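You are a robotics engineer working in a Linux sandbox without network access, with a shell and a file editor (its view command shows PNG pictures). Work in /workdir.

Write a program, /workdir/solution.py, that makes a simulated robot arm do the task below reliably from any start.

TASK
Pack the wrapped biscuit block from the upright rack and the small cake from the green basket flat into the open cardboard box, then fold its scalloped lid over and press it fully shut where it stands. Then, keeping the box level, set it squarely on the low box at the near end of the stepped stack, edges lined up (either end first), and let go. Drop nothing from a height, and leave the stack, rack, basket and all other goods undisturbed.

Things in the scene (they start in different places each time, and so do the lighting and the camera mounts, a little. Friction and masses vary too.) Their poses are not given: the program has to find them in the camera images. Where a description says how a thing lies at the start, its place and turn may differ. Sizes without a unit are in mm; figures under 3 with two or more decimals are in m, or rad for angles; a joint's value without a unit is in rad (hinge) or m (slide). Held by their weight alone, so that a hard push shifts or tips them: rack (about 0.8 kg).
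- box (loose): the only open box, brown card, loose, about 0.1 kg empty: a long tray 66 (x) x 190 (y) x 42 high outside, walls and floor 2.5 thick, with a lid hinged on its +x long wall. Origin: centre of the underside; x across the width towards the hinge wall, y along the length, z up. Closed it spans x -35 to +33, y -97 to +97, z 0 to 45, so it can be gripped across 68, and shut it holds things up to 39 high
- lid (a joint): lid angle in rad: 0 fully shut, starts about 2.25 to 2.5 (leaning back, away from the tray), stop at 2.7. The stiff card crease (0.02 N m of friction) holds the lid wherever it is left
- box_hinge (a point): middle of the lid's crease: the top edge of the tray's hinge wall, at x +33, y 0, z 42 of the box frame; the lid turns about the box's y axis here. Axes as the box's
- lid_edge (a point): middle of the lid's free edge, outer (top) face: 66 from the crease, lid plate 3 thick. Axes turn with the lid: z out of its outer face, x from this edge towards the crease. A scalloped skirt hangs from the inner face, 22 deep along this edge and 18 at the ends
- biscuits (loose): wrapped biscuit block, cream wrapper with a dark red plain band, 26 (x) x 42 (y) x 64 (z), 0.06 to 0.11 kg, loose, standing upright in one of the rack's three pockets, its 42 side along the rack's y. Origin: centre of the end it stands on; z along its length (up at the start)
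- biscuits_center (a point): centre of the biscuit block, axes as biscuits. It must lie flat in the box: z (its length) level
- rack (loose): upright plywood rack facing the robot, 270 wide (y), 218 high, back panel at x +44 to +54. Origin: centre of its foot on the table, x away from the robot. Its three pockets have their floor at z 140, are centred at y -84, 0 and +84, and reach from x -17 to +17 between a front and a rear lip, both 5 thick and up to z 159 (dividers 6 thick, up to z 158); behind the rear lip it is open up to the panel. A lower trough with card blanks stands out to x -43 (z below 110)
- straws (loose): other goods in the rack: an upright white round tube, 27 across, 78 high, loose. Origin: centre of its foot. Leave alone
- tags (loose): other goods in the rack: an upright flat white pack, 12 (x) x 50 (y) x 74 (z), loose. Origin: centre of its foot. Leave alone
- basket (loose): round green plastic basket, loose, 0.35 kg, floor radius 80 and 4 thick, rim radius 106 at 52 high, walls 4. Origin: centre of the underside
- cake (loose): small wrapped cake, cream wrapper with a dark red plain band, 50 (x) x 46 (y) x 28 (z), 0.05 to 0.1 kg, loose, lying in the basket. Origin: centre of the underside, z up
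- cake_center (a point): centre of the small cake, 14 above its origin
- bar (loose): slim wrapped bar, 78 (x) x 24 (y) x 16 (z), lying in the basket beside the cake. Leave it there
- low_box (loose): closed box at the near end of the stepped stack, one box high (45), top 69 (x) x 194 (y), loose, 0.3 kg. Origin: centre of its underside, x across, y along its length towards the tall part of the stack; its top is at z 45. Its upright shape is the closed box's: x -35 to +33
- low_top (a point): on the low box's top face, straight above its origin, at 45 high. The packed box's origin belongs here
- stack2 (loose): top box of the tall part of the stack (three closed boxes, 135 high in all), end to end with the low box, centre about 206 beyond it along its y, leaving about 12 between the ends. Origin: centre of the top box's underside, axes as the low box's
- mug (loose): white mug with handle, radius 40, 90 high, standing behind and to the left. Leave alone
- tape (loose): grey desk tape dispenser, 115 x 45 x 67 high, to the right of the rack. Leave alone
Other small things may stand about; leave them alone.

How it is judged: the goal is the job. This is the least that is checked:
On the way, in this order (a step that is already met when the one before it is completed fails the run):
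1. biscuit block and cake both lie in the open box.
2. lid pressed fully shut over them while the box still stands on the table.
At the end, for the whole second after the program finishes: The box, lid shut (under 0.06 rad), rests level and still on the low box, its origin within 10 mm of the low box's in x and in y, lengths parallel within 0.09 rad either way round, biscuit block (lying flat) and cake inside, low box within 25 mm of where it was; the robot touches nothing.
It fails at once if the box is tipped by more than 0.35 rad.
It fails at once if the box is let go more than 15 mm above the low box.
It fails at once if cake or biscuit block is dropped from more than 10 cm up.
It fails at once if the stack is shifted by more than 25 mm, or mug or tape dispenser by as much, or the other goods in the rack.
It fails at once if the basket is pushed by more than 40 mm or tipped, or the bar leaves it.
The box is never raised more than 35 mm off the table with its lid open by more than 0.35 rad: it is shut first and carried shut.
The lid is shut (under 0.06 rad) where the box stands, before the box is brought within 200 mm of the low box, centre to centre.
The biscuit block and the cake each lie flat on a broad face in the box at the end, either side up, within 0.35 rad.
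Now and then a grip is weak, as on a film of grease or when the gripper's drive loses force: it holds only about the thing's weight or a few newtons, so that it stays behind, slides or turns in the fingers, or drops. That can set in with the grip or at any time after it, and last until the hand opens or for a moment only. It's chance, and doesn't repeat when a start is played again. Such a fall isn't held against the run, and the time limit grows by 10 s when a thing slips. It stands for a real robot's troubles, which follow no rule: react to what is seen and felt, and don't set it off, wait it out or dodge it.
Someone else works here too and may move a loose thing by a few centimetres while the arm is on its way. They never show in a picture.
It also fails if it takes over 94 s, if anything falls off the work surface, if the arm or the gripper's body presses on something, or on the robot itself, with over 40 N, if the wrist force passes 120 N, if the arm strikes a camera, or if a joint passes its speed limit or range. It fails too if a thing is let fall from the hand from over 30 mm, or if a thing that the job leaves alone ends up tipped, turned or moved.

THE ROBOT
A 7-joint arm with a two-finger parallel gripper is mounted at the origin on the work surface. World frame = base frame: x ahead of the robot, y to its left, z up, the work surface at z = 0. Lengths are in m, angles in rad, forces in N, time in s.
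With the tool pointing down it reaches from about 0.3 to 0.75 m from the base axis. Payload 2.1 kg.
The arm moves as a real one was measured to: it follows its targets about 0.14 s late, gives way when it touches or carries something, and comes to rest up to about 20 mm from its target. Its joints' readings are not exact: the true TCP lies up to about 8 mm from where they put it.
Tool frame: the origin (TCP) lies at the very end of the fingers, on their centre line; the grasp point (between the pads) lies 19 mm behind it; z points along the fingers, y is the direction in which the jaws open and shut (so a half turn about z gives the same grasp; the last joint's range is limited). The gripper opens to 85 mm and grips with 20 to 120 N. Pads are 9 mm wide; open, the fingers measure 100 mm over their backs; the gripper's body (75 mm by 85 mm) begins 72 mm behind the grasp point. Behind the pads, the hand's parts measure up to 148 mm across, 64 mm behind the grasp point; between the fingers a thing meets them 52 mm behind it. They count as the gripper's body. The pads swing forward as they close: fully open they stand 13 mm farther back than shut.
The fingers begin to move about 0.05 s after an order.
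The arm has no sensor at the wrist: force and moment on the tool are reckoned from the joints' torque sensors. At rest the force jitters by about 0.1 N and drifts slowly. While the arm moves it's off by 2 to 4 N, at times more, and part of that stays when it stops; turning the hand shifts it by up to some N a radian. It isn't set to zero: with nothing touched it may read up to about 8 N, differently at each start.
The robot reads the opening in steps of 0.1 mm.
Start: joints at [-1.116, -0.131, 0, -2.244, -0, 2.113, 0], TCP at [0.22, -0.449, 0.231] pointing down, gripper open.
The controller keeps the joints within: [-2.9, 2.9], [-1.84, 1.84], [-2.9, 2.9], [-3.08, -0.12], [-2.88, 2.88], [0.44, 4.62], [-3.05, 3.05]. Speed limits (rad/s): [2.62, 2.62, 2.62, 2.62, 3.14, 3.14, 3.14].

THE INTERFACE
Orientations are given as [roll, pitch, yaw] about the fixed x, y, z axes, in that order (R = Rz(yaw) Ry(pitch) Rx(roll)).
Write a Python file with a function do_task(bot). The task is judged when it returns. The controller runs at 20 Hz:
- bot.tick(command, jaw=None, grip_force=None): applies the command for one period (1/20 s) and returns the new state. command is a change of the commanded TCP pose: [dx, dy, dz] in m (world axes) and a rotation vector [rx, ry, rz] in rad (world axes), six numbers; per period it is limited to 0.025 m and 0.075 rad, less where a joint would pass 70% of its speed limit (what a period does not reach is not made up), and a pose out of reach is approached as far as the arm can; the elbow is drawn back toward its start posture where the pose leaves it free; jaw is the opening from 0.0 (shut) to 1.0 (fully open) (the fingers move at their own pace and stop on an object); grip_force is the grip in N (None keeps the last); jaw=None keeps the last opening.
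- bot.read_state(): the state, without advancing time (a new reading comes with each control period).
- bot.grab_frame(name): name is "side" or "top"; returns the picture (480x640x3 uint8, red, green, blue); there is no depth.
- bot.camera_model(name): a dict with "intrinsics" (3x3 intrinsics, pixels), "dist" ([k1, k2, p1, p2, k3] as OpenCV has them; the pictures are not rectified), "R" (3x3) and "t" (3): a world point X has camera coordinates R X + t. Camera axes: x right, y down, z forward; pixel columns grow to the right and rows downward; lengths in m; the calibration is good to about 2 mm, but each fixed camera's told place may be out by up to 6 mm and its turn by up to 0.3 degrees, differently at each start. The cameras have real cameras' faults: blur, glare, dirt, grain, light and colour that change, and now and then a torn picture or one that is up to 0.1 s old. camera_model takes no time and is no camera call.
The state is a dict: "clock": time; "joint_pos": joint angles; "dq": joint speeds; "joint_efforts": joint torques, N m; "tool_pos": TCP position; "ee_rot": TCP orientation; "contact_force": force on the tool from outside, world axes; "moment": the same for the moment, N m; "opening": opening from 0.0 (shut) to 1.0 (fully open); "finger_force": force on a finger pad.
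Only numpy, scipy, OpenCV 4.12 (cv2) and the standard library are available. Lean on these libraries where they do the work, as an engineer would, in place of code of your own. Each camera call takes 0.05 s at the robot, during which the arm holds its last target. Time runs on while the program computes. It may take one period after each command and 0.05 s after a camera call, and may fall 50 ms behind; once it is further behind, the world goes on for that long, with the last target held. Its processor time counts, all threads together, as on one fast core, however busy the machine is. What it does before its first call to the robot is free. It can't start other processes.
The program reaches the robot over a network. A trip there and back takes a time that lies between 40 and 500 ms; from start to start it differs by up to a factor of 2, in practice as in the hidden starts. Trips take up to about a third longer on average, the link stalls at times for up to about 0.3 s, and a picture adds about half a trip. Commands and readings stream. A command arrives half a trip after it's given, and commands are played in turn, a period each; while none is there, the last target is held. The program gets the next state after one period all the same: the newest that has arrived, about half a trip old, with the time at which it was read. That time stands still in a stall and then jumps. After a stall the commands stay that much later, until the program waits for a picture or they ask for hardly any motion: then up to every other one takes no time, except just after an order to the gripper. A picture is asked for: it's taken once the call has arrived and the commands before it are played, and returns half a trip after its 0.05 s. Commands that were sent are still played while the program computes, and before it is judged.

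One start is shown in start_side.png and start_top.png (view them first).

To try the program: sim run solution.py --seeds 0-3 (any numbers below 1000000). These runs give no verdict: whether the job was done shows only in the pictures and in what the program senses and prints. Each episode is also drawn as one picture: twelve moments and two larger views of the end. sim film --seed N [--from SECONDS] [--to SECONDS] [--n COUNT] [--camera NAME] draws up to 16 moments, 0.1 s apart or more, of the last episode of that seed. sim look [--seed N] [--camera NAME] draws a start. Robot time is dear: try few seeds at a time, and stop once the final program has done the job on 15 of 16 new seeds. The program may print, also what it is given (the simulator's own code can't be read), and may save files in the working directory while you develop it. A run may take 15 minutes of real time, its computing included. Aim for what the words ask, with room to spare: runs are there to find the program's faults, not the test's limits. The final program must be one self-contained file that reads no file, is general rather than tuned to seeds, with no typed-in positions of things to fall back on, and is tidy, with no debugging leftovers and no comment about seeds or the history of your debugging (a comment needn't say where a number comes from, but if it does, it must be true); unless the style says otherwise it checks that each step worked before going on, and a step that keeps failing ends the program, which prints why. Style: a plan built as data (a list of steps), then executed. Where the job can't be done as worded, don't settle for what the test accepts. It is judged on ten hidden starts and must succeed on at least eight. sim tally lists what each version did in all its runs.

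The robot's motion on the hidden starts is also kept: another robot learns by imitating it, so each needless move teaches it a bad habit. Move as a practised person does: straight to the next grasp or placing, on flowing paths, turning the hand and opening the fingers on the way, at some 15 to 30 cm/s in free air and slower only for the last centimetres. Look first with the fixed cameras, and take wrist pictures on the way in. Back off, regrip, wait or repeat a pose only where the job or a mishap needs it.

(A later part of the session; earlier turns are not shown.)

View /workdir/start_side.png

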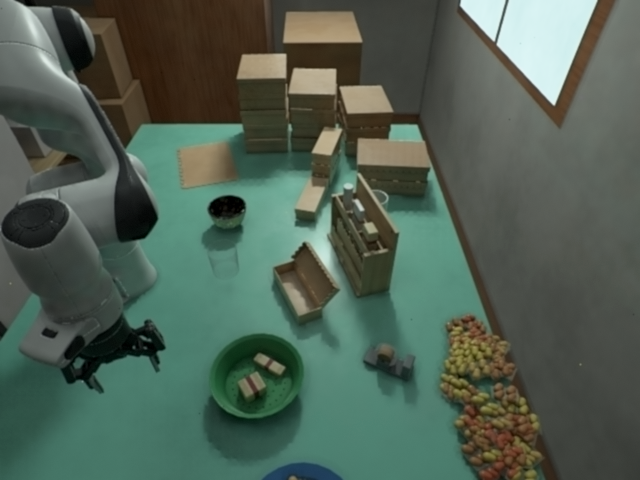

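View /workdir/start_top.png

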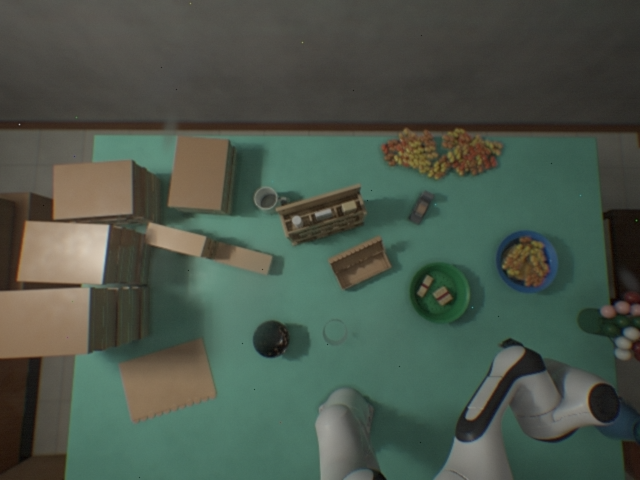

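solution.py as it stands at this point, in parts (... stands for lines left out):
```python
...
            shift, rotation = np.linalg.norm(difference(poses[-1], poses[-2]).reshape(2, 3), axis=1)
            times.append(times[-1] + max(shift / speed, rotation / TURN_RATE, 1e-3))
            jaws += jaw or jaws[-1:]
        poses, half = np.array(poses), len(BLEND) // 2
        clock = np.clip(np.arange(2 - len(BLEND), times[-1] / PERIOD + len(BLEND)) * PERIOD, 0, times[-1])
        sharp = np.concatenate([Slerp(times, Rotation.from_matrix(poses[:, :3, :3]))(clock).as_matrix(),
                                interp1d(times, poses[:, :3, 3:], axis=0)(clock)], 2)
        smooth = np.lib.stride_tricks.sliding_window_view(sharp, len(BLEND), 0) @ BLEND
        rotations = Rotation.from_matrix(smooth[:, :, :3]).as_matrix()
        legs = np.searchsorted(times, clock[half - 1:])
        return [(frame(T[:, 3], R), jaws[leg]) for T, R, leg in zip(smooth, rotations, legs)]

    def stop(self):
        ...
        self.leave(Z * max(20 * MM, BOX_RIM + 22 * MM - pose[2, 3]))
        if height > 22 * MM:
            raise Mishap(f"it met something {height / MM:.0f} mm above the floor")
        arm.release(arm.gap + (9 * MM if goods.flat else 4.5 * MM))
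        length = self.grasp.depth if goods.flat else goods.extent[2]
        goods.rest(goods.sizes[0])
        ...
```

```bash
cd /workdir/dev && export OMP_NUM_THREADS=1 OPENBLAS_NUM_THREADS=1 && python3 film.py 26 side 240 150 170 170 12.9 17.4 16; python3 -c "
from show import *
ticks(26,t0=12,t1=38)"
```

View /workdir/pics/f.png

View /workdir/pics/b.png

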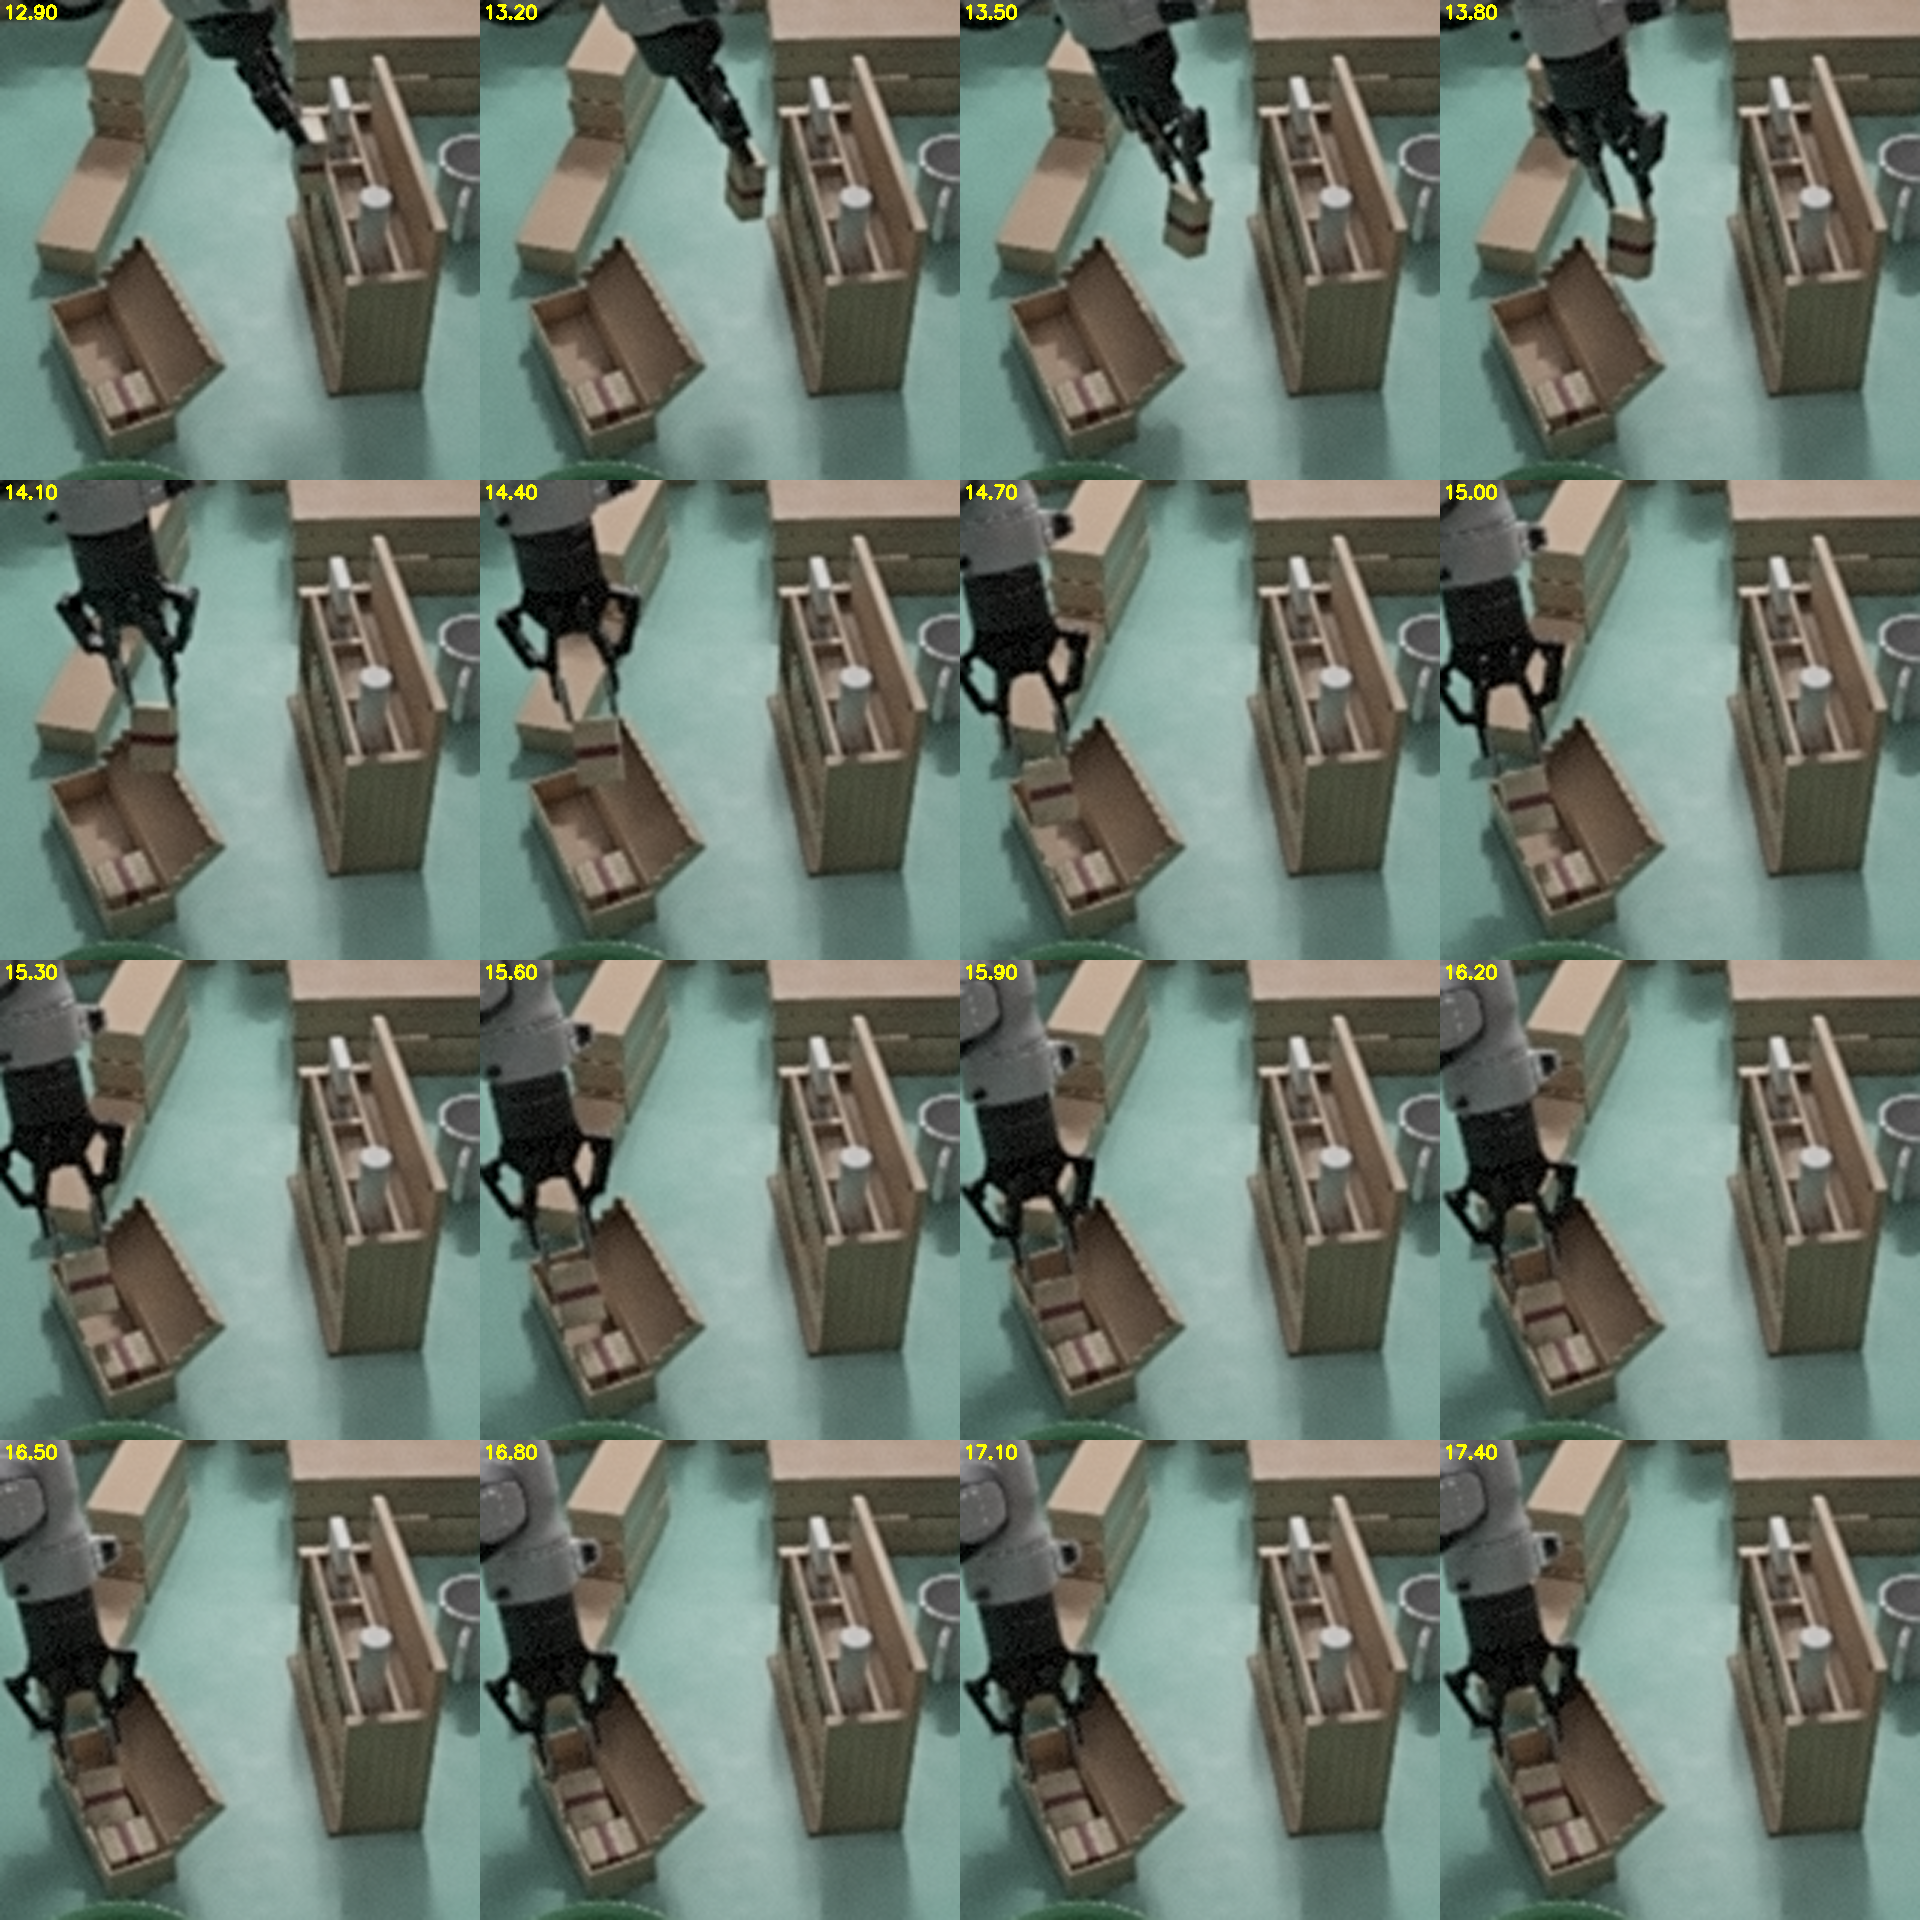

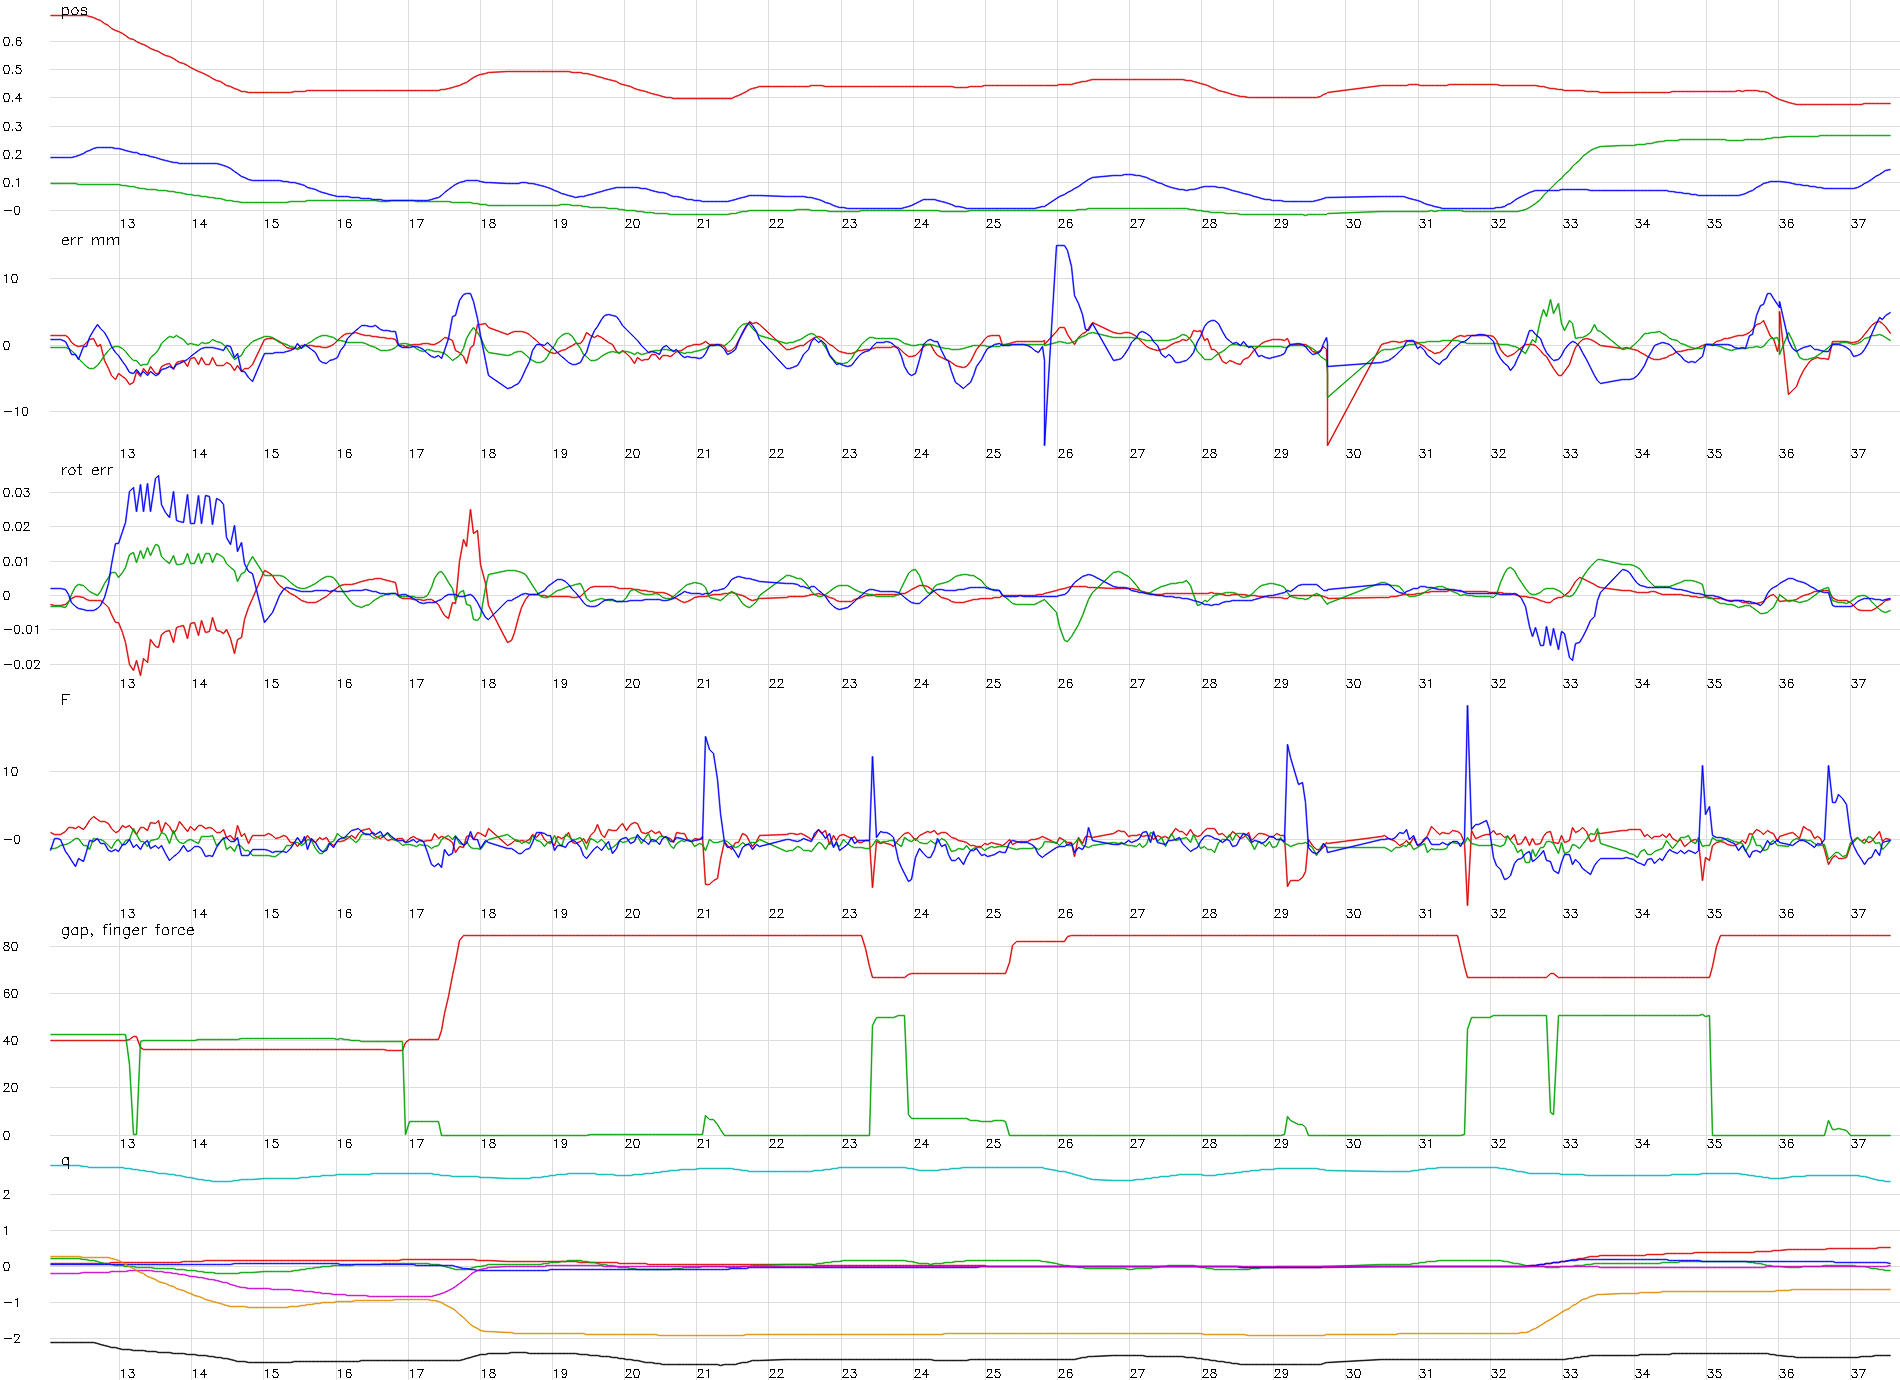

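```bash
cd /workdir/dev && export OMP_NUM_THREADS=1 OPENBLAS_NUM_THREADS=1 && cat > e.py <<'E'
from ed import *
rep('arm.release(arm.gap + (9 * MM if goods.flat else 4.5 * MM))','arm.release(self.grasp.width + (7 * MM if goods.flat else 2.5 * MM))')
rep('poses, half = np.array(poses), len(BLEND) // 2','poses = np.array(poses)')
rep('''        legs = np.searchsorted(times, clock[half - 1:])
''','''        # The fingers follow an order sooner than the arm, so theirs is taken early in the blend.
        legs = np.searchsorted(times, clock[1:])
''')
done()
E
python3 e.py; cd ..; sed -n 835,1520p solution.py | head -c 29000
```

```bash
cd /workdir; sed -n '/# Shutting the lid/,$p' solution.py; awk 'length>120{print FILENAME":"FNR": "length}' solution.py
```

```text

# ------------------------------------------------------------------ the scene

BOTH, SIDE = ("top", "side"), ("side",)
# A fit must be GOOD to move a thing, FAIR to confirm it where it was, and SURE after a wide search.
FAIR_FIT, GOOD_FIT, SURE_FIT = -0.4, 0.0, 1.3


class Scene:
    """What the cameras have shown of the things and of the gripper."""

    def __init__(self, bot, arm):
        self.arm, self.views = arm, []
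        self.cameras = {name: Camera(name, bot.camera_model(name)) for name in BOTH}
        self.box, self.rack = Box(), Thing("rack", RACK)
        self.low_box, self.tall_stack = Thing("low box", SHUT_BOX), Thing("tall stack", TALL_STACK)
        self.basket, self.mug = Basket(), Thing("mug", MUG)
        self.cake, self.bar = Goods("cake", (50, 46, 28), up=28), Goods("bar", (78, 24, 16), up=16)
        self.biscuits = Goods("biscuit block", (26, 42, 64), up=64)
        self.things = [self.box, self.rack, self.low_box, self.tall_stack, self.basket,
                       self.cake, self.bar, self.biscuits]
        self.pocket, self.wrapper = 0.0, None
        self.held, self.grip = None, None
        # Kalman filter for the gripper's error: seven joint offsets and a shift of the cameras.
        self.offsets, self.spread = np.zeros(10), np.eye(10) * 0.003 ** 2

    def standing(self, *but):
        return [t for t in self.things if t not in (self.held, *but) and not (t.lost and isinstance(t, Goods))]

    def rack_goods(self, half_depth, half_width):
        return [block((-half_depth, half_depth), (y / MM - half_width, y / MM + half_width), (140, 218))
                for y in POCKETS if y != self.pocket]

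    def backdrop(self, thing):
        """The solids near a thing that can hide its edges or show behind them."""
        near = [t for t in self.standing(thing, self.basket) if np.linalg.norm(t.pose[:2] - thing.pose[:2]) < 0.3]
        return [t.solid() for t in near] + [Solid(self.rack_goods(12, 20), self.rack.frame)] * (self.rack in near)

    def obstacles(self, *but):
        in_rack = Solid(RACK_TROUGH + self.rack_goods(15, 27), self.rack.frame)
        return [thing.solid() for thing in self.standing(*but)] + [in_rack, self.mug.solid()]

    def holder(self, goods):
        """The rack, box or basket that the goods are in, if any."""
        if goods.in_rack:
            return self.rack
        if (np.abs(self.box.local(goods.frame[:3, 3])[:2]) < (25 * MM, 85 * MM)).all():
            return self.box
        if np.linalg.norm(goods.pose[:2] - self.basket.pose[:2]) < BASKET_RADIUS:
            return self.basket
        return None

    def contents(self, thing):
        """The goods in a thing, and their frames in its frame."""
        return [(t, np.linalg.inv(thing.frame) @ t.frame)
                for t in self.standing() if isinstance(t, Goods) and self.holder(t) is thing]

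    def take_pictures(self, names):
        pictures = self.arm.still_pictures(names)
        self.views = [View(self.cameras[name], picture) for name, picture in zip(names, pictures)]
        for view in self.views:
            view.hide_arm(link_frames(self.arm.state["joint_pos"]))

    def look(self, names=SIDE):
        self.take_pictures(names)
        self.locate_hand((4, 2.5, 2))

    def locate_hand(self, reaches):
        """Update the gripper's error from the views, then blank it and its load out of them."""
        arm = self.arm
        G = np.c_[jacobian(link_frames(arm.state["joint_pos"]), Z * TOOL_LENGTH)[:3], np.eye(3)]
        expected, doubt = G @ self.offsets, G @ self.spread @ G.T + np.eye(3) * MM ** 2
        hand = Hand(arm.reading, arm.gap, expected)
        load = [Solid(self.held.shape(), hand.frame @ self.grip)] if self.held else []
        outlines = [Outline(hand, view, load) for view in self.views]
        for reach in reaches:
            offset, weight, gain = map(np.concatenate, zip(*(outline.measure(reach) for outline in outlines)))
            step, information = robust_step(gain, offset, weight, np.linalg.inv(doubt), expected - hand.pose)
            hand.pose += step
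            for outline in outlines:
                outline.points += step
        K = self.spread @ G.T @ np.linalg.inv(doubt)
        self.offsets += K @ (hand.pose - expected)
        self.spread += K @ (np.linalg.inv(information) - doubt) @ K.T
        arm.error = hand.pose
        for view, solid in itertools.product(self.views, [hand.solid()] + load):
            view.hide_solid(solid)

    @staticmethod
    def require(thing, fit, least=GOOD_FIT):
        thing.lost = fit < least
        if thing.lost:
            raise Mishap(f"the {thing.name} is not to be seen (fit {fit:.2f})")

    def discover(self, thing, others=()):
        """Search the table within the arm's reach for a thing that roughly faces the robot."""
        top = self.views[0]
        places = lattice(0.85, 12 * MM)
        places = places[(places[:, 0] > 0) & (np.linalg.norm(places, axis=1) > 0.3)]
        thing.pose[:3] = (*top.camera.eye[:2], 0)
        height = thing.solid().corners()[..., 2].max()
        if thing.warmth > 0:
            warm = top.at(top.warm, places + Z * height * 0.8)
            places = places[warm > np.percentile(warm, 30) + 0.1]
        for other in others:
            places = places[np.isinf(other.cast(top.camera.eye, places + Z * height * 0.8)[0])]
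        yaws = np.zeros(1) if thing is self.basket else np.linspace(-0.8, 0.8, 17)
        fits, results = fit_table(thing, [top], places - thing.frame[:3, 3], yaws, thinning=3), []
        for _ in range(3):
            i, j = np.unravel_index(fits.argmax(), fits.shape)
            fits[:, np.linalg.norm(places - places[j], axis=1) < 20 * MM] = -np.inf
            thing.pose[:3] = (*places[j, :2], yaws[i])
            fit = search(thing, self.views, lattice(15 * MM, 5 * MM), yaws[np.abs(yaws) < 0.15] / 2, others)
            results.append((fit, thing.pose.copy()))
        fit, thing.pose = max(results, key=lambda r: r[0])
        self.require(thing, fit)

    def wrapped(self, goods, shifts=STAY):
        """Log-odds from the wrapper's colour showing on top of the goods, moved by each shift."""
        if self.wrapper is None:
            return np.zeros(len(shifts))
        top, (bright, warm) = self.views[0], self.wrapper
        pixels = top.camera.project(goods.top_points(), shifts)
        hue, shade = lookup(top.warm, pixels) - warm, lookup(top.bright, pixels) - bright
        odds = np.minimum(1.8 - np.abs(hue) / 0.035, 2 + shade / 0.2)
        return (np.clip(odds, -1.2, 1.2) * lookup(top.clear, pixels)).mean(1)

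    def scan(self, goods, centre, radius, step, yaws=12):
        """The best (fit, pose) of the goods within a circle, for each of several yaws."""
        shifts, found = lattice(radius, step), []
        taken = [t.frame[:3, 3] for t in self.standing(goods) if isinstance(t, Goods) and not t.in_rack]
        penalty = 9 * sum(np.linalg.norm((centre + shifts - p)[:, :2], axis=1) < 28 * MM for p in taken)
        for yaw in np.arange(yaws) * np.pi / yaws:
            goods.pose[:] = (*centre[:2], yaw)
            fit = search(goods, self.views, shifts, penalty=penalty - self.wrapped(goods, shifts))
            found.append((fit + self.wrapped(goods)[0], goods.pose.copy()))
        return sorted(found, key=lambda f: -f[0])

    def survey(self):
        self.take_pictures(BOTH)
        near, far = frame(-Y * STACK_PITCH / 3), frame(Y * STACK_PITCH * 2 / 3)
        stack = Thing("stack", carried(SHUT_BOX, near) + carried(TALL_STACK, far))
        self.discover(self.basket)
        self.discover(self.rack)
        self.discover(stack, [self.rack.solid()])
        self.discover(self.box, [self.rack.solid(), stack.solid()])
        self.low_box.put(stack.frame @ near)
        self.tall_stack.put(stack.frame @ far)
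        fixtures = [self.box, self.rack, self.low_box, self.tall_stack]
        (top, side), shifts = self.views, lattice(21 * MM, 3 * MM)
        for thing in fixtures:
            search(thing, [top], lattice(8 * MM, 2 * MM), np.linspace(-0.075, 0.075, 7))
        refine(fixtures + [self.basket], [top], reaches=(3,))
        fits = sum(fit_table(thing, [side], shifts, (0.0,))[0] for thing in fixtures)
        side.camera.correct(np.r_[-shifts[fits.argmax()], 0, 0, 0])
        refine(fixtures + [self.basket], self.views, reaches=(3,), calibrate=True)
        for goods in (self.cake, self.bar):
            goods.z = BASKET_FLOOR
            fit, goods.pose = self.scan(goods, self.basket.frame[:3, 3], 70 * MM, 5 * MM, yaws=10)[0]
            self.require(goods, fit)
        refine(fixtures + [self.cake, self.bar], self.views, reaches=(2.5, 2), calibrate=True)
        self.wrapper = [np.median(top.at(image, self.cake.top_points())) for image in (top.bright, top.warm)]
        self.find_pocket()
        self.find_mug()
        self.locate_hand((6, 4, 2.5, 2))

    def find_pocket(self):
        """The biscuit block is the one cream thing among the white goods in the rack."""
        patch = lattice(8 * MM, 4 * MM) + Z * (POCKET_FLOOR + self.biscuits.extent[2])
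        tops = apply(self.rack.frame, [patch + Y * y for y in POCKETS])
        top, side = (view.at(view.yellow, tops).mean(1) for view in self.views)
        self.pocket = POCKETS[np.argmax(2 * top + side)]
        self.biscuits.put(self.rack.frame @ frame((0, self.pocket, POCKET_FLOOR)))

    def find_mug(self):
        """From above, its rim is a ring brighter than its inside and less green than the table."""
        top, places = self.views[0], lattice(0.9, 6 * MM)
        places = places[(places[:, 0] > self.box.pose[0]) & (places[:, 1] > 0)]
        inside, rim, outside = (top.camera.project(CIRCLE * radius * MM + Z * MUG_HEIGHT, places)
                                for radius in (27, 38, 49))
        brighter = np.tanh(6 * (lookup(top.bright, rim) - lookup(top.bright, inside)))
        redder = np.tanh(6 * (lookup(top.warm, rim) - lookup(top.warm, outside)))
        self.mug.pose[:2] = places[(brighter + redder).sum(1).argmax(), :2]

    def settle(self, thing, radius, step, yaws):
        """Search round a thing's last pose and fit it there. Returns the fit."""
        others, shifts = self.backdrop(thing), lattice(radius, step)
        search(thing, self.views, shifts, yaws, others, penalty=0.12 * shifts.any(1))
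        refine([thing], self.views, others)
        return search(thing, self.views, others=others, thinning=1)

    def follow(self, thing):
        """Find a thing again that may have been moved a little, and take along what is in it."""
        pose, contents = thing.pose.copy(), self.contents(thing)
        fit = self.settle(thing, 60 * MM, 5 * MM, np.linspace(-0.3, 0.3, 7))
        least = GOOD_FIT if np.linalg.norm(thing.pose[:2] - pose[:2]) > 8 * MM else FAIR_FIT
        if fit < least:
            thing.pose = pose
        self.require(thing, fit, least)
        for goods, place in contents:
            goods.put(thing.frame @ place)

    def follow_goods(self, goods):
        """Find goods again that may have been moved a little, alone or with what they are in."""
        holder = self.holder(goods)
        if holder is self.rack:
            self.follow(self.rack)
            self.settle(goods, 18 * MM, 3 * MM, (0.0,))
            x, y, _ = self.rack.local(goods.frame[:3, 3])
            goods.put(self.rack.frame @ frame((np.clip(x, -2 * MM, 2 * MM), y, POCKET_FLOOR)))
            return
        if holder is self.box:
            self.follow(self.box)
        if holder is self.basket:
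            # The bar shows better than the basket's rim whether the basket has been moved.
            before = self.bar.pose.copy()
            self.follow_if_moved(self.bar)
            self.basket.pose[:2] += self.bar.pose[:2] - before[:2]
        self.follow(goods)

    def confirm_flat(self, goods):
        """Whether the goods are seen near where they were laid, and no other way up fits clearly better."""
        last, fits = goods.frame, []
        for up, angle in [(up, a) for up in goods.sizes[1:] for a in (0, np.pi / 2)] + [(goods.sizes[0], 0)]:
            goods.rest(up)
            goods.put(last @ spun(angle))
            fits.append(search(goods, self.views, lattice(24 * MM, 3 * MM), (-0.15, 0, 0.15), self.backdrop(goods)))
        return fits[-1] > max(FAIR_FIT, max(fits[:-1]) - 0.3)

    def follow_if_moved(self, thing):
        """Keep the pose of a thing that the arm may hide, unless it plainly lies elsewhere."""
        pose = thing.pose.copy()
        here = search(thing, self.views, others=self.backdrop(thing), thinning=1)
        if self.settle(thing, 45 * MM, 5 * MM, np.linspace(-0.2, 0.2, 5)) < max(here + 0.6, SURE_FIT):
            thing.pose = pose

    def find_goods(self, goods, radius):
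        """Search round their last place for goods that may lie any way up. Returns the fit."""
        centre, guesses, results = goods.frame[:3, 3], [], []
        for up, z in [(up, BOX_FLOOR) for up in goods.sizes] + [(goods.sizes[0], BOX_RIM - 6 * MM)]:
            goods.rest(up)
            goods.z = z
            guesses += [(up, pose, z) for _, pose in self.scan(goods, centre, radius, 6 * MM, yaws=8)[:2]]
        if goods is self.biscuits:
            pocket = apply(self.rack.frame, Y * self.pocket)
            guesses.append((goods.sizes[2], (*pocket[:2], self.rack.pose[2]), POCKET_FLOOR))
        for up, pose, z in guesses:
            goods.rest(up)
            goods.pose[:], goods.z = pose, z
            fit = self.settle(goods, 9 * MM, 3 * MM, (-0.13, 0, 0.13))
            results.append((fit + self.wrapped(goods)[0], up, goods.frame))
        fit, up, T = max(results, key=lambda r: r[0])
        goods.rest(up)
        goods.put(T)
        return fit

    def find_box(self):
        """Search round its last place for the box, on the table or the low box, its lid at any angle."""
        box, start, contents, results = self.box, self.box.pose.copy(), self.contents(self.box), []
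        near_stack = np.linalg.norm(start[:2] - self.low_box.pose[:2]) < 0.15
        for z, lid in itertools.product((0.0, BOX_HEIGHT)[:1 + near_stack], {start[3], 0.0, 0.5, 1.0, 1.5, 2.0, 2.4}):
            box.pose, box.z = np.r_[start[:3], lid], z
            self.settle(box, 90 * MM, 7 * MM, np.linspace(-0.5, 0.5, 9))
            fit = self.settle(box, 12 * MM, 3 * MM, np.linspace(-0.12, 0.12, 7))
            # Summed evidence errs towards an open lid, which is the safe side for shutting it.
            evidence = sum(Outline(box, view, self.backdrop(box)).evidence(STAY, 0.0)[0] for view in self.views)
            results.append((evidence, fit, z, box.pose))
        _, fit, box.z, box.pose = max(results, key=lambda r: r[0])
        if fit < SURE_FIT:
            box.pose, box.z = start, 0.0
        for goods, place in contents:
            goods.put(box.frame @ place)
        return fit


# ------------------------------------------------------------------ the job

GOODS_GRIP, BOX_GRIP = 40.0, 45.0
# The biscuit block and the fingers round it leave only 2 mm a side in the tray. So the hand takes
# it aslant near its top, sets its lower edge on the tray's floor at LEAN, and lets it settle flat.
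# Low down, the tilt used at the rack would stretch the wrist straight.
RACK_TILT, TABLE_TILT, LEAN = 0.48, 0.25, 0.68
SPOT = 41 * MM
HOOK_REACH, PRESS_RADIUS = 24 * MM, 38 * MM
SLOW_ZONE = 12 * MM

Grasp = collections.namedtuple("Grasp", "base hand width depth")
Grasp.__doc__ = """A way to hold goods. `base` is a frame on their underside with y along the jaws' axis,
`hand` the TCP in that frame, `width` their size between the jaws and `depth` their size along x."""
Hook = collections.namedtuple("Hook", "along tilt gap")
Hook.__doc__ = """A way to get a finger behind the lid: where along it, the hand's tilt, and the gap to its edge."""


def clearances(points, poses, solids):
    """How near to each solid the points, given in the tool frame, come in any of the poses."""
    points = np.concatenate([apply(T, points) for T in poses])
    return np.array([solid.clearance(points) for solid in solids])


class Job:
    """The steps that PLAN is made of. Each raises a Mishap if it did not work."""

    def __init__(self, bot):
        self.arm = Arm(bot)
        self.scene = Scene(bot, self.arm)
        self.grasp, self.way_out, self.seen_packed = None, [], set()

    # Getting about

    def leave(self, *shifts):
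        """Note the way out of a tight place. It is blended into the next move."""
        self.way_out = [(shifted(self.arm.target, shift), BRISK) for shift in shifts]

    def travel(self, goal, jaw=None):
        """Go by the way out and then to `goal`, no higher than what is in between requires."""
        arm, scene = self.arm, self.scene
        jaw = arm.jaw if jaw is None else jaw
        way_out, self.way_out = self.way_out, []
        start = way_out[-1][0] if way_out else arm.target
        points, solids = self.outline(arm.gap if scene.held else jaw), scene.obstacles()
        wanted = np.minimum(18 * MM, clearances(points, [start, goal], solids)) - 3 * MM
        line, routes = [between(start, goal, share) for share in np.linspace(0, 1, 9)], []
        for height in min(start[2, 3], goal[2, 3]) + np.arange(12) * 15 * MM:
            route = [start] + [shifted(T, Z * max(0, height - T[2, 3])) for T in line[1:-1]] + [goal]
            midway = [between(a, b, 0.5) for a, b in zip(route, route[1:])]
            lack = max(0, *(wanted - clearances(points, route + midway, solids)))
            routes.append((lack + 0.03 * height, route))
            if not lack:
                break
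        route = min(routes, key=lambda r: r[0])[1]
        arm.move(*way_out, *((T, FAST, jaw) for T in route[1:]))

    def outline(self, gap):
        """Points on the hand and on what it holds, in the tool frame."""
        held, points = self.scene.held, hand_points(gap)
        return np.r_[points, Solid(held.shape(), self.scene.grip).surface_points(20 * MM)] if held else points

    def awkwardness(self, pose):
        """How far the hand must turn to a pose, plus a cost for the last joint's limit and for the
        wrist's ledge hiding the fingers from the side camera."""
        twist = wrap(heading(pose) - np.arctan2(pose[1, 3], pose[0, 3]))
        facing = unit(pose[:2, 0] + pose[:2, 1]) @ unit(self.scene.cameras["side"].eye[:2] - pose[:2, 3])
        turning = np.linalg.norm(difference(pose, self.arm.target)[3:])
        return turning + 10 * max(0, abs(twist) - 2.3) + 3 * max(0, facing - 0.5)

    def look_for(self, thing):
        """Find a thing that slipped, was missed or was not seen, drawing back if the arm hides it."""
        arm, scene = self.arm, self.scene
        last, here = thing.frame, self.way_out[-1][0] if self.way_out else arm.target
        nearer = unit(last[:3, 3] * (1, 1, 0)) * 0.34 + Z * 0.18
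        upright = turn(Z * heading(here)) @ DOWN
        for pose in (here, frame(nearer, upright), frame(turn(-Z * 0.6 * np.sign(nearer[1] + 0.1)) @ nearer, upright)):
            self.travel(pose)
            scene.look(BOTH)
            if thing is scene.box:
                fit = scene.find_box()
            else:
                scene.follow(scene.box)
                fit = scene.find_goods(thing, 0.15)
            if fit > SURE_FIT:
                break
            thing.put(last)
        scene.require(thing, fit, SURE_FIT)

    def take_hold(self, thing, pose, width, force):
        self.arm.grasp(width, force)
        self.scene.held, self.scene.grip = thing, np.linalg.inv(pose) @ thing.frame

    def recover(self):
        """After a mishap: put back what is held weakly, note where a lost thing was, and get free."""
        arm, scene = self.arm, self.scene
        if arm.holding and not (arm.weak and arm.can_put_back):
            return
        if arm.holding:
            pose, arm.held_gap = shifted(arm.taken_at, arm.error), None
            arm.lower((shifted(pose, Z * min(SLOW_ZONE, arm.target[2, 3] - pose[2, 3])), CAREFUL),
                      (pose, CREEP), force=3, beyond=0)
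            scene.held.lost = False
        elif scene.held:
            scene.held.put(arm.pose @ scene.grip)
            scene.held.z, scene.held.lost = 0.0, True
        if arm.jaw == 0:
            arm.release(arm.gap + 14 * MM)
        scene.held = None
        self.way_out = self.way_out or [(arm.target @ frame(-Z * 45 * MM), BRISK)]

    # Packing the goods

    def survey(self):
        self.scene.survey()

    def packed(self, goods):
        return not goods.lost and goods.flat and goods.z < 10 * MM and self.scene.holder(goods) is self.scene.box

    def other(self, goods):
        return self.scene.cake if goods is self.scene.biscuits else self.scene.biscuits

    @staticmethod
    def opening(grasp):
        return min(grasp.width + 18 * MM, FULL_GAP)

    def choose_grasp(self, goods):
        """The grasp with room for the fingers that asks the least turning of the hand."""
        options, solids = [], self.scene.obstacles(goods)
        for quarter in range(4):
            depth, width = goods.extent[[quarter % 2, 1 - quarter % 2]]
            base = goods.frame @ spun(quarter * np.pi / 2)
            if goods.flat and depth < 55 * MM:
                hand = frame(Z * (8 * MM - tip_setback(width)), DOWN)
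                cost = 0.6 * abs(wrap(heading(base) - self.scene.box.pose[2], np.pi))
            elif not goods.flat and width > depth:
                tip = (11 * MM - depth / 2, 0, goods.extent[2] - 17 * MM)
                tilt = RACK_TILT if goods.in_rack else TABLE_TILT
                hand = frame(tip, turn(-Y * tilt) @ DOWN) @ frame(Z * tip_setback(width))
                cost = 2 * (1 - unit(base[:2, 3]) @ base[:2, 0])
            else:
                continue
            grasp, pose = Grasp(base, hand, width, depth), base @ hand
            way_in = [pose @ frame(-Z * back * MM) for back in (4, 20, 40)]
            room = clearances(hand_points(self.opening(grasp)), way_in, solids).min()
            pads = apply(pose, [(0, side * (width / 2 + 3 * MM), 0) for side in (1, -1)])
            over_wall = (np.abs(self.scene.box.local(pads)[:, :2]) > (30.5 * MM, 92.5 * MM)).any()
            if not (self.scene.holder(goods) is self.scene.box and over_wall and pose[2, 3] < BOX_RIM):
                options.append((cost + self.awkwardness(pose) + 0.5 * max(0, 8 - room / MM), grasp))
        if not options:
            raise Mishap(f"the {goods.name} lies too close to the tray's wall to be gripped")
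        return min(options, key=lambda o: o[0])[1]

    def pick(self, name):
        arm, scene = self.arm, self.scene
        goods = getattr(scene, name)
        just_found = goods.lost
        for thing in (scene.box, goods):
            if thing.lost:
                self.look_for(thing)
        leaves_room = abs(scene.box.local(goods.frame[:3, 3])[1]) > 27 * MM
        if self.packed(goods) and (leaves_room or self.packed(self.other(goods))):
            self.seen_packed.add(name)
            return
        grasp = self.choose_grasp(goods)
        pose = grasp.base @ grasp.hand
        aside = -unit(pose[:3, 3] * (1, 1, 0)) * 30 * MM * goods.flat
        self.travel(shifted(pose @ frame(-Z * 62 * MM), aside), self.opening(grasp))

        scene.look(SIDE if goods.flat else BOTH)
        if not just_found:
            scene.follow_goods(goods)
        self.grasp = grasp = self.choose_grasp(goods)
        pose = grasp.base @ grasp.hand

        goods.lost = True
        arm.move((pose @ frame(-Z * 42 * MM), BRISK, self.opening(grasp)), (pose @ frame(-Z * 10 * MM), CAREFUL),
                 (pose, 2 * CREEP), limit=8)
        self.take_hold(goods, pose, grasp.width, GOODS_GRIP)
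        if goods.in_rack:
            self.leave(Z * 40 * MM, Z * 40 * MM - grasp.base[:3, 0] * 55 * MM)
        else:
            self.leave(Z * 68 * MM)

    def resting(self, spot):
        """The TCP's pose for setting the held goods down so that they come to lie flat at `spot`."""
        goods, grasp = self.scene.held, self.grasp
        if goods.flat:
            return spot @ grasp.hand
        tipped = frame(-X * goods.extent[2] / 2, turn(Y * (np.pi / 2 - LEAN))) @ frame(-X * grasp.depth / 2)
        return spot @ tipped @ grasp.hand

    def box_spot(self, goods):
        """The free half of the tray, with x the way the held goods have to point there."""
        box, other = self.scene.box, self.other(goods)
        side = -np.sign(box.local(other.frame[:3, 3])[1]) if self.packed(other) else -1
        spot = box.frame @ frame((0, side * SPOT, BOX_FLOOR))
        if goods.flat:
            return min((spot, spot @ spun(np.pi)), key=lambda T: self.awkwardness(self.resting(T)))
        return spot @ frame(-X * 2 * MM) @ spun(side * np.pi / 2)

    def table_spot(self):
        """A free place on the table in front of the box."""
        points, solids = self.outline(self.arm.gap), self.scene.obstacles()
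        spots = [self.scene.box.frame @ frame((-0.11, y, 0)) @ spun(angle)
                 for y in (0, -0.07, 0.07) for angle in (-np.pi / 2, 0, np.pi / 2)]
        costs = [self.awkwardness(T) - 200 * clearances(points, [T], solids).min() for T in map(self.resting, spots)]
        return spots[np.argmin(costs)]

    def pack(self, name):
        scene = self.scene
        goods = getattr(scene, name)
        if scene.held is not goods:
            return
        if not goods.flat and self.grasp.width > 45 * MM:
            spot = self.table_spot()
            self.travel(shifted(self.resting(spot), Z * 45 * MM))
            self.set_down(spot, 30 * MM)
            goods.lost = True
            raise Mishap("it stood on a narrow side, and had to be laid flat on the table first")
        if scene.box.lost:
            self.look_for(scene.box)
        aside = -scene.box.frame[:3, 0] * 12 * MM
        self.travel(shifted(self.resting(self.box_spot(goods)), Z * (BOX_RIM + 22 * MM) + aside))
        scene.look()
        scene.follow(scene.box)
        self.set_down(self.box_spot(goods), BOX_RIM + 12 * MM)

    def set_down(self, spot, above):
        """Lower the held goods from straight `above` the spot until they touch, and let go."""
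        arm, scene = self.arm, self.scene
        goods, pose = scene.held, self.resting(spot)
        height = arm.lower((shifted(pose, Z * above), CAREFUL), (shifted(pose, Z * SLOW_ZONE), CAREFUL),
                           (pose, CREEP), force=4)
        self.leave(Z * max(20 * MM, BOX_RIM + 22 * MM - pose[2, 3]))
        if height > 22 * MM:
            raise Mishap(f"it met something {height / MM:.0f} mm above the floor")
        arm.release(self.grasp.width + (7 * MM if goods.flat else 2.5 * MM))
        length = self.grasp.depth if goods.flat else goods.extent[2]
        goods.rest(goods.sizes[0])
        goods.put(spot @ spun(np.pi / 2 * (length > self.grasp.width)))
        goods.lost, scene.held = False, None

    # Shutting the lid

    def far_finger(self, point, tilt, beyond=(0, 0, 0)):
        """The TCP for the open hand, leaning towards the tray by `tilt`, to have the end of its far
        finger's pad `beyond` (away from the tray and down its length) a point of the box."""
        leaning = self.scene.box.frame @ frame(point, turn(-Y * tilt) @ DOWN)
        return leaning @ frame(beyond) @ frame((-FULL_GAP / 2, 0, tip_setback(FULL_GAP))) @ spun(-np.pi / 2)

    def behind_lid(self, hook, angle, reach):
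        """The TCP with the far finger reaching `reach` past the edge of the lid at `angle`."""
        edge = apply(frame(HINGE + Y * hook.along, turn(Y * angle)), (-68 * MM, 0, 3 * MM))
        return self.far_finger(edge, hook.tilt, (hook.gap, 0, reach))

    @property
    def sweep_start(self):
        """The lid is always swept from behind the upright, in case it is more open than it looks."""
        return max(self.scene.box.pose[3], 1.9)

    def choose_hook(self):
        """As near the lid's middle, as upright and as clear of its edge as the rack leaves room for."""
        scene, points = self.scene, hand_points(FULL_GAP)
        solids, best = scene.obstacles(scene.box, scene.cake, scene.biscuits), (-np.inf, None)
        hooks = [Hook(along * MM, tilt, gap * MM)
                 for along in range(-75, 76, 25) for tilt in (0.0, 0.12, 0.24) for gap in (8, 6)]
        for hook in sorted(hooks, key=lambda h: abs(h.along) + 0.15 * h.tilt - 5 * h.gap):
            poses = [self.behind_lid(hook, self.sweep_start, reach) for reach in (HOOK_REACH, 0)]
            best = max(best, (clearances(points, poses, solids).min(), hook))
            if best[0] > 7 * MM:
                break
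        return best[1]

    def go_to_lid(self):
        scene = self.scene
        just_found = scene.box.lost
        if scene.box.lost:
            self.look_for(scene.box)
        self.travel(self.behind_lid(self.choose_hook(), self.sweep_start, -35 * MM), FULL_GAP)
```

```text
    # Shutting the lid

    def far_finger(self, point, tilt, beyond=(0, 0, 0)):
        """The TCP for the open hand, leaning towards the tray by `tilt`, to have the end of its far
        finger's pad `beyond` (away from the tray and down its length) a point of the box."""
        leaning = self.scene.box.frame @ frame(point, turn(-Y * tilt) @ DOWN)
        return leaning @ frame(beyond) @ frame((-FULL_GAP / 2, 0, tip_setback(FULL_GAP))) @ spun(-np.pi / 2)

    def behind_lid(self, hook, angle, reach):
        """The TCP with the far finger reaching `reach` past the edge of the lid at `angle`."""
        edge = apply(frame(HINGE + Y * hook.along, turn(Y * angle)), (-68 * MM, 0, 3 * MM))
        return self.far_finger(edge, hook.tilt, (hook.gap, 0, reach))

    @property
    def sweep_start(self):
        """The lid is always swept from behind the upright, in case it is more open than it looks."""
        return max(self.scene.box.pose[3], 1.9)

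    def choose_hook(self):
        """As near the lid's middle, as upright and as clear of its edge as the rack leaves room for."""
        scene, points = self.scene, hand_points(FULL_GAP)
        solids, best = scene.obstacles(scene.box, scene.cake, scene.biscuits), (-np.inf, None)
        hooks = [Hook(along * MM, tilt, gap * MM)
                 for along in range(-75, 76, 25) for tilt in (0.0, 0.12, 0.24) for gap in (8, 6)]
        for hook in sorted(hooks, key=lambda h: abs(h.along) + 0.15 * h.tilt - 5 * h.gap):
            poses = [self.behind_lid(hook, self.sweep_start, reach) for reach in (HOOK_REACH, 0)]
            best = max(best, (clearances(points, poses, solids).min(), hook))
            if best[0] > 7 * MM:
                break
        return best[1]

    def go_to_lid(self):
        scene = self.scene
        just_found = scene.box.lost
        if scene.box.lost:
            self.look_for(scene.box)
        self.travel(self.behind_lid(self.choose_hook(), self.sweep_start, -35 * MM), FULL_GAP)
        scene.look()
        if not just_found:
            scene.follow(scene.box)

    def check_packing(self):
        """See that both goods lie flat in the box, in the picture taken at the lid's edge."""
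        scene = self.scene
        for name in ("cake", "biscuits"):
            goods = getattr(scene, name)
            if name not in self.seen_packed and not (scene.confirm_flat(goods) and self.packed(goods)):
                goods.lost = True
                raise Mishap(f"the {goods.name} is not seen lying flat in the box", resume=f"pick {name}")
            self.seen_packed.add(name)
        scene.things = [thing for thing in scene.things if thing not in (scene.cake, scene.biscuits)]

    def shut_lid(self):
        """Hook a finger behind the lid's edge, sweep it over, and press it down."""
        hook, start = self.choose_hook(), self.sweep_start
        upright = np.pi / 2 - hook.tilt
        way = [(self.behind_lid(hook, start, -15 * MM), CAREFUL),
               (self.behind_lid(hook, start, HOOK_REACH), CAREFUL),
               (self.behind_lid(hook._replace(gap=hook.gap - 3 * MM), start, HOOK_REACH), CREEP)]
        # The finger rises faster than the edge, so that its friction lifts the lid and never jams it.
        for share in np.linspace(0.85, 0, 6):
            angle, reach = upright + share * (start - upright), HOOK_REACH * (1 + share ** 2) / 2
            way.append((self.behind_lid(hook._replace(gap=0), angle, reach), CAREFUL))
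        for share in np.linspace(0.84, 0.2, 5):
            lid = frame(HINGE + Y * hook.along * share, turn(Y * upright * share))
            face = apply(lid, (-PRESS_RADIUS - 17 * MM * share, 0, 3 * MM))
            way.append((self.far_finger(face, hook.tilt * share), CAREFUL))
        self.press_lid(*way)

    def on_lid(self):
        """The TCP with the far finger on the shut lid, near its middle."""
        return self.far_finger(HINGE + (-PRESS_RADIUS, 0, 3 * MM), 0.0)

    def press_lid(self, *way):
        """Come by `way` and press the lid down. The height reached shows whether it is shut."""
        arm, box = self.arm, self.scene.box
        box.lost = True
        height = arm.lower(*way, (self.on_lid(), CREEP), force=6)
        if 2 * MM < height < 20 * MM:
            height = arm.lower((self.on_lid(), CREEP), force=10)
        self.leave(Z * 15 * MM)
        if not -7 * MM < height < 3 * MM:
            raise Mishap(f"the press ended {height / MM:+.0f} mm from the height of the shut lid")
        box.pose[3], box.lost = 0.0, False

    # Stacking the box

    def box_grasp(self):
        T = self.scene.box.frame @ frame(BOX_MIDDLE + Z * (13 * MM - tip_setback(BOX_WIDTH)))
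        return min((T @ spun(side * np.pi / 2) @ frame(rotation=DOWN) for side in (1, -1)), key=self.awkwardness)

    def pick_box(self):
        arm, scene, box = self.arm, self.scene, self.scene.box
        self.travel(shifted(self.box_grasp(), Z * 46 * MM), FULL_GAP)
        scene.look(BOTH)
        scene.follow(box)
        if box.z == 0:
            scene.follow_if_moved(scene.low_box)
        pose, box.lost = self.box_grasp(), True
        arm.move((shifted(pose, Z * 40 * MM), CAREFUL), (shifted(pose, Z * 8 * MM), CAREFUL),
                 (pose, 2 * CREEP), limit=8)
        self.take_hold(box, pose, BOX_WIDTH, BOX_GRIP)
        self.leave(Z * (BOX_HEIGHT + 22 * MM - box.z))

    def stacked(self):
        """The TCP's pose with the held box square on the low box, the nearer way round."""
        scene = self.scene
        top = scene.low_box.frame @ frame(BOX_MIDDLE + Z * BOX_HEIGHT)
        return min((top @ spun(angle) @ frame(-BOX_MIDDLE) @ np.linalg.inv(scene.grip) for angle in (0, np.pi)),
                   key=self.awkwardness)

    def stack_box(self):
        arm, scene = self.arm, self.scene
        back = -scene.low_box.frame[:3, 1]
        self.travel(shifted(self.stacked(), Z * 24 * MM + back * 20 * MM))
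        scene.look(BOTH)
        pose = self.stacked()
        height = arm.lower((shifted(pose, Z * (SLOW_ZONE + 4 * MM)), 2 * CREEP), (pose, CREEP), force=7)
        if height > 7 * MM:
            # One end may have sagged in the fingers. A firmer press levels the box.
            arm.lower((pose, CREEP), force=14)
        scene.box.put(pose @ scene.grip)
        arm.release(FULL_GAP)
        scene.box.lost, scene.held = False, None
        if arm.faltered:
            # Sliding in the fingers can lift the lid.
            clear = shifted(self.on_lid(), Z * 25 * MM)
            self.press_lid((shifted(arm.target, Z * (clear[2, 3] - arm.target[2, 3])), BRISK), (clear, BRISK),
                           (shifted(self.on_lid(), Z * SLOW_ZONE), CAREFUL))
        self.leave(Z * 45 * MM)

    def check_stack(self):
        scene, box = self.scene, self.scene.box
        self.travel(shifted(self.arm.target, Z * 70 * MM))
        scene.look(BOTH)
        scene.follow(box)
        across, along, _ = scene.low_box.local(apply(box.frame, BOX_MIDDLE)) - BOX_MIDDLE
        askew = wrap(box.pose[2] - scene.low_box.pose[2], np.pi)
        report = (f"the shut box is off the low box by {across / MM:+.1f} mm across, "
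                  f"{along / MM:+.1f} mm along and {askew:+.3f} rad")
        if max(abs(across), abs(along)) > 6.5 * MM or abs(askew) > 0.06:
            raise Mishap(report)
        print("done:", report)


# ------------------------------------------------------------------ the plan

Step = collections.namedtuple("Step", "name action arguments on_failure")
PLAN = [
    Step("survey", Job.survey, (), "survey"),
    Step("pick cake", Job.pick, ("cake",), "pick cake"),
    Step("pack cake", Job.pack, ("cake",), "pick cake"),
    Step("pick biscuits", Job.pick, ("biscuits",), "pick biscuits"),
    Step("pack biscuits", Job.pack, ("biscuits",), "pick biscuits"),
    Step("go to the lid", Job.go_to_lid, (), "go to the lid"),
    Step("check packing", Job.check_packing, (), "go to the lid"),
    Step("shut lid", Job.shut_lid, (), "go to the lid"),
    Step("pick box", Job.pick_box, (), "go to the lid"),
    Step("stack box", Job.stack_box, (), "go to the lid"),
    Step("check stack", Job.check_stack, (), "pick box"),
]
TRIES = 4


def do_task(bot):
    """Work through PLAN. A failed step is tried again while the hand still holds its load, and
    otherwise the plan goes on from the step that the mishap or the failed step names."""
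    job, failures, index = Job(bot), collections.Counter(), 0
    names = [step.name for step in PLAN]
    while index < len(PLAN):
        step = PLAN[index]
        try:
            step.action(job, *step.arguments)
            index += 1
        except Mishap as mishap:
            failures[step.name] += 1
            print(f"{job.arm.state['clock']:.1f} s, {step.name}: {mishap}")
            if failures[step.name] == TRIES:
                print(f"giving up: '{step.name}' failed {TRIES} times")
                return
            job.recover()
            if not job.scene.held:
                index = names.index(mishap.resume or step.on_failure)
```

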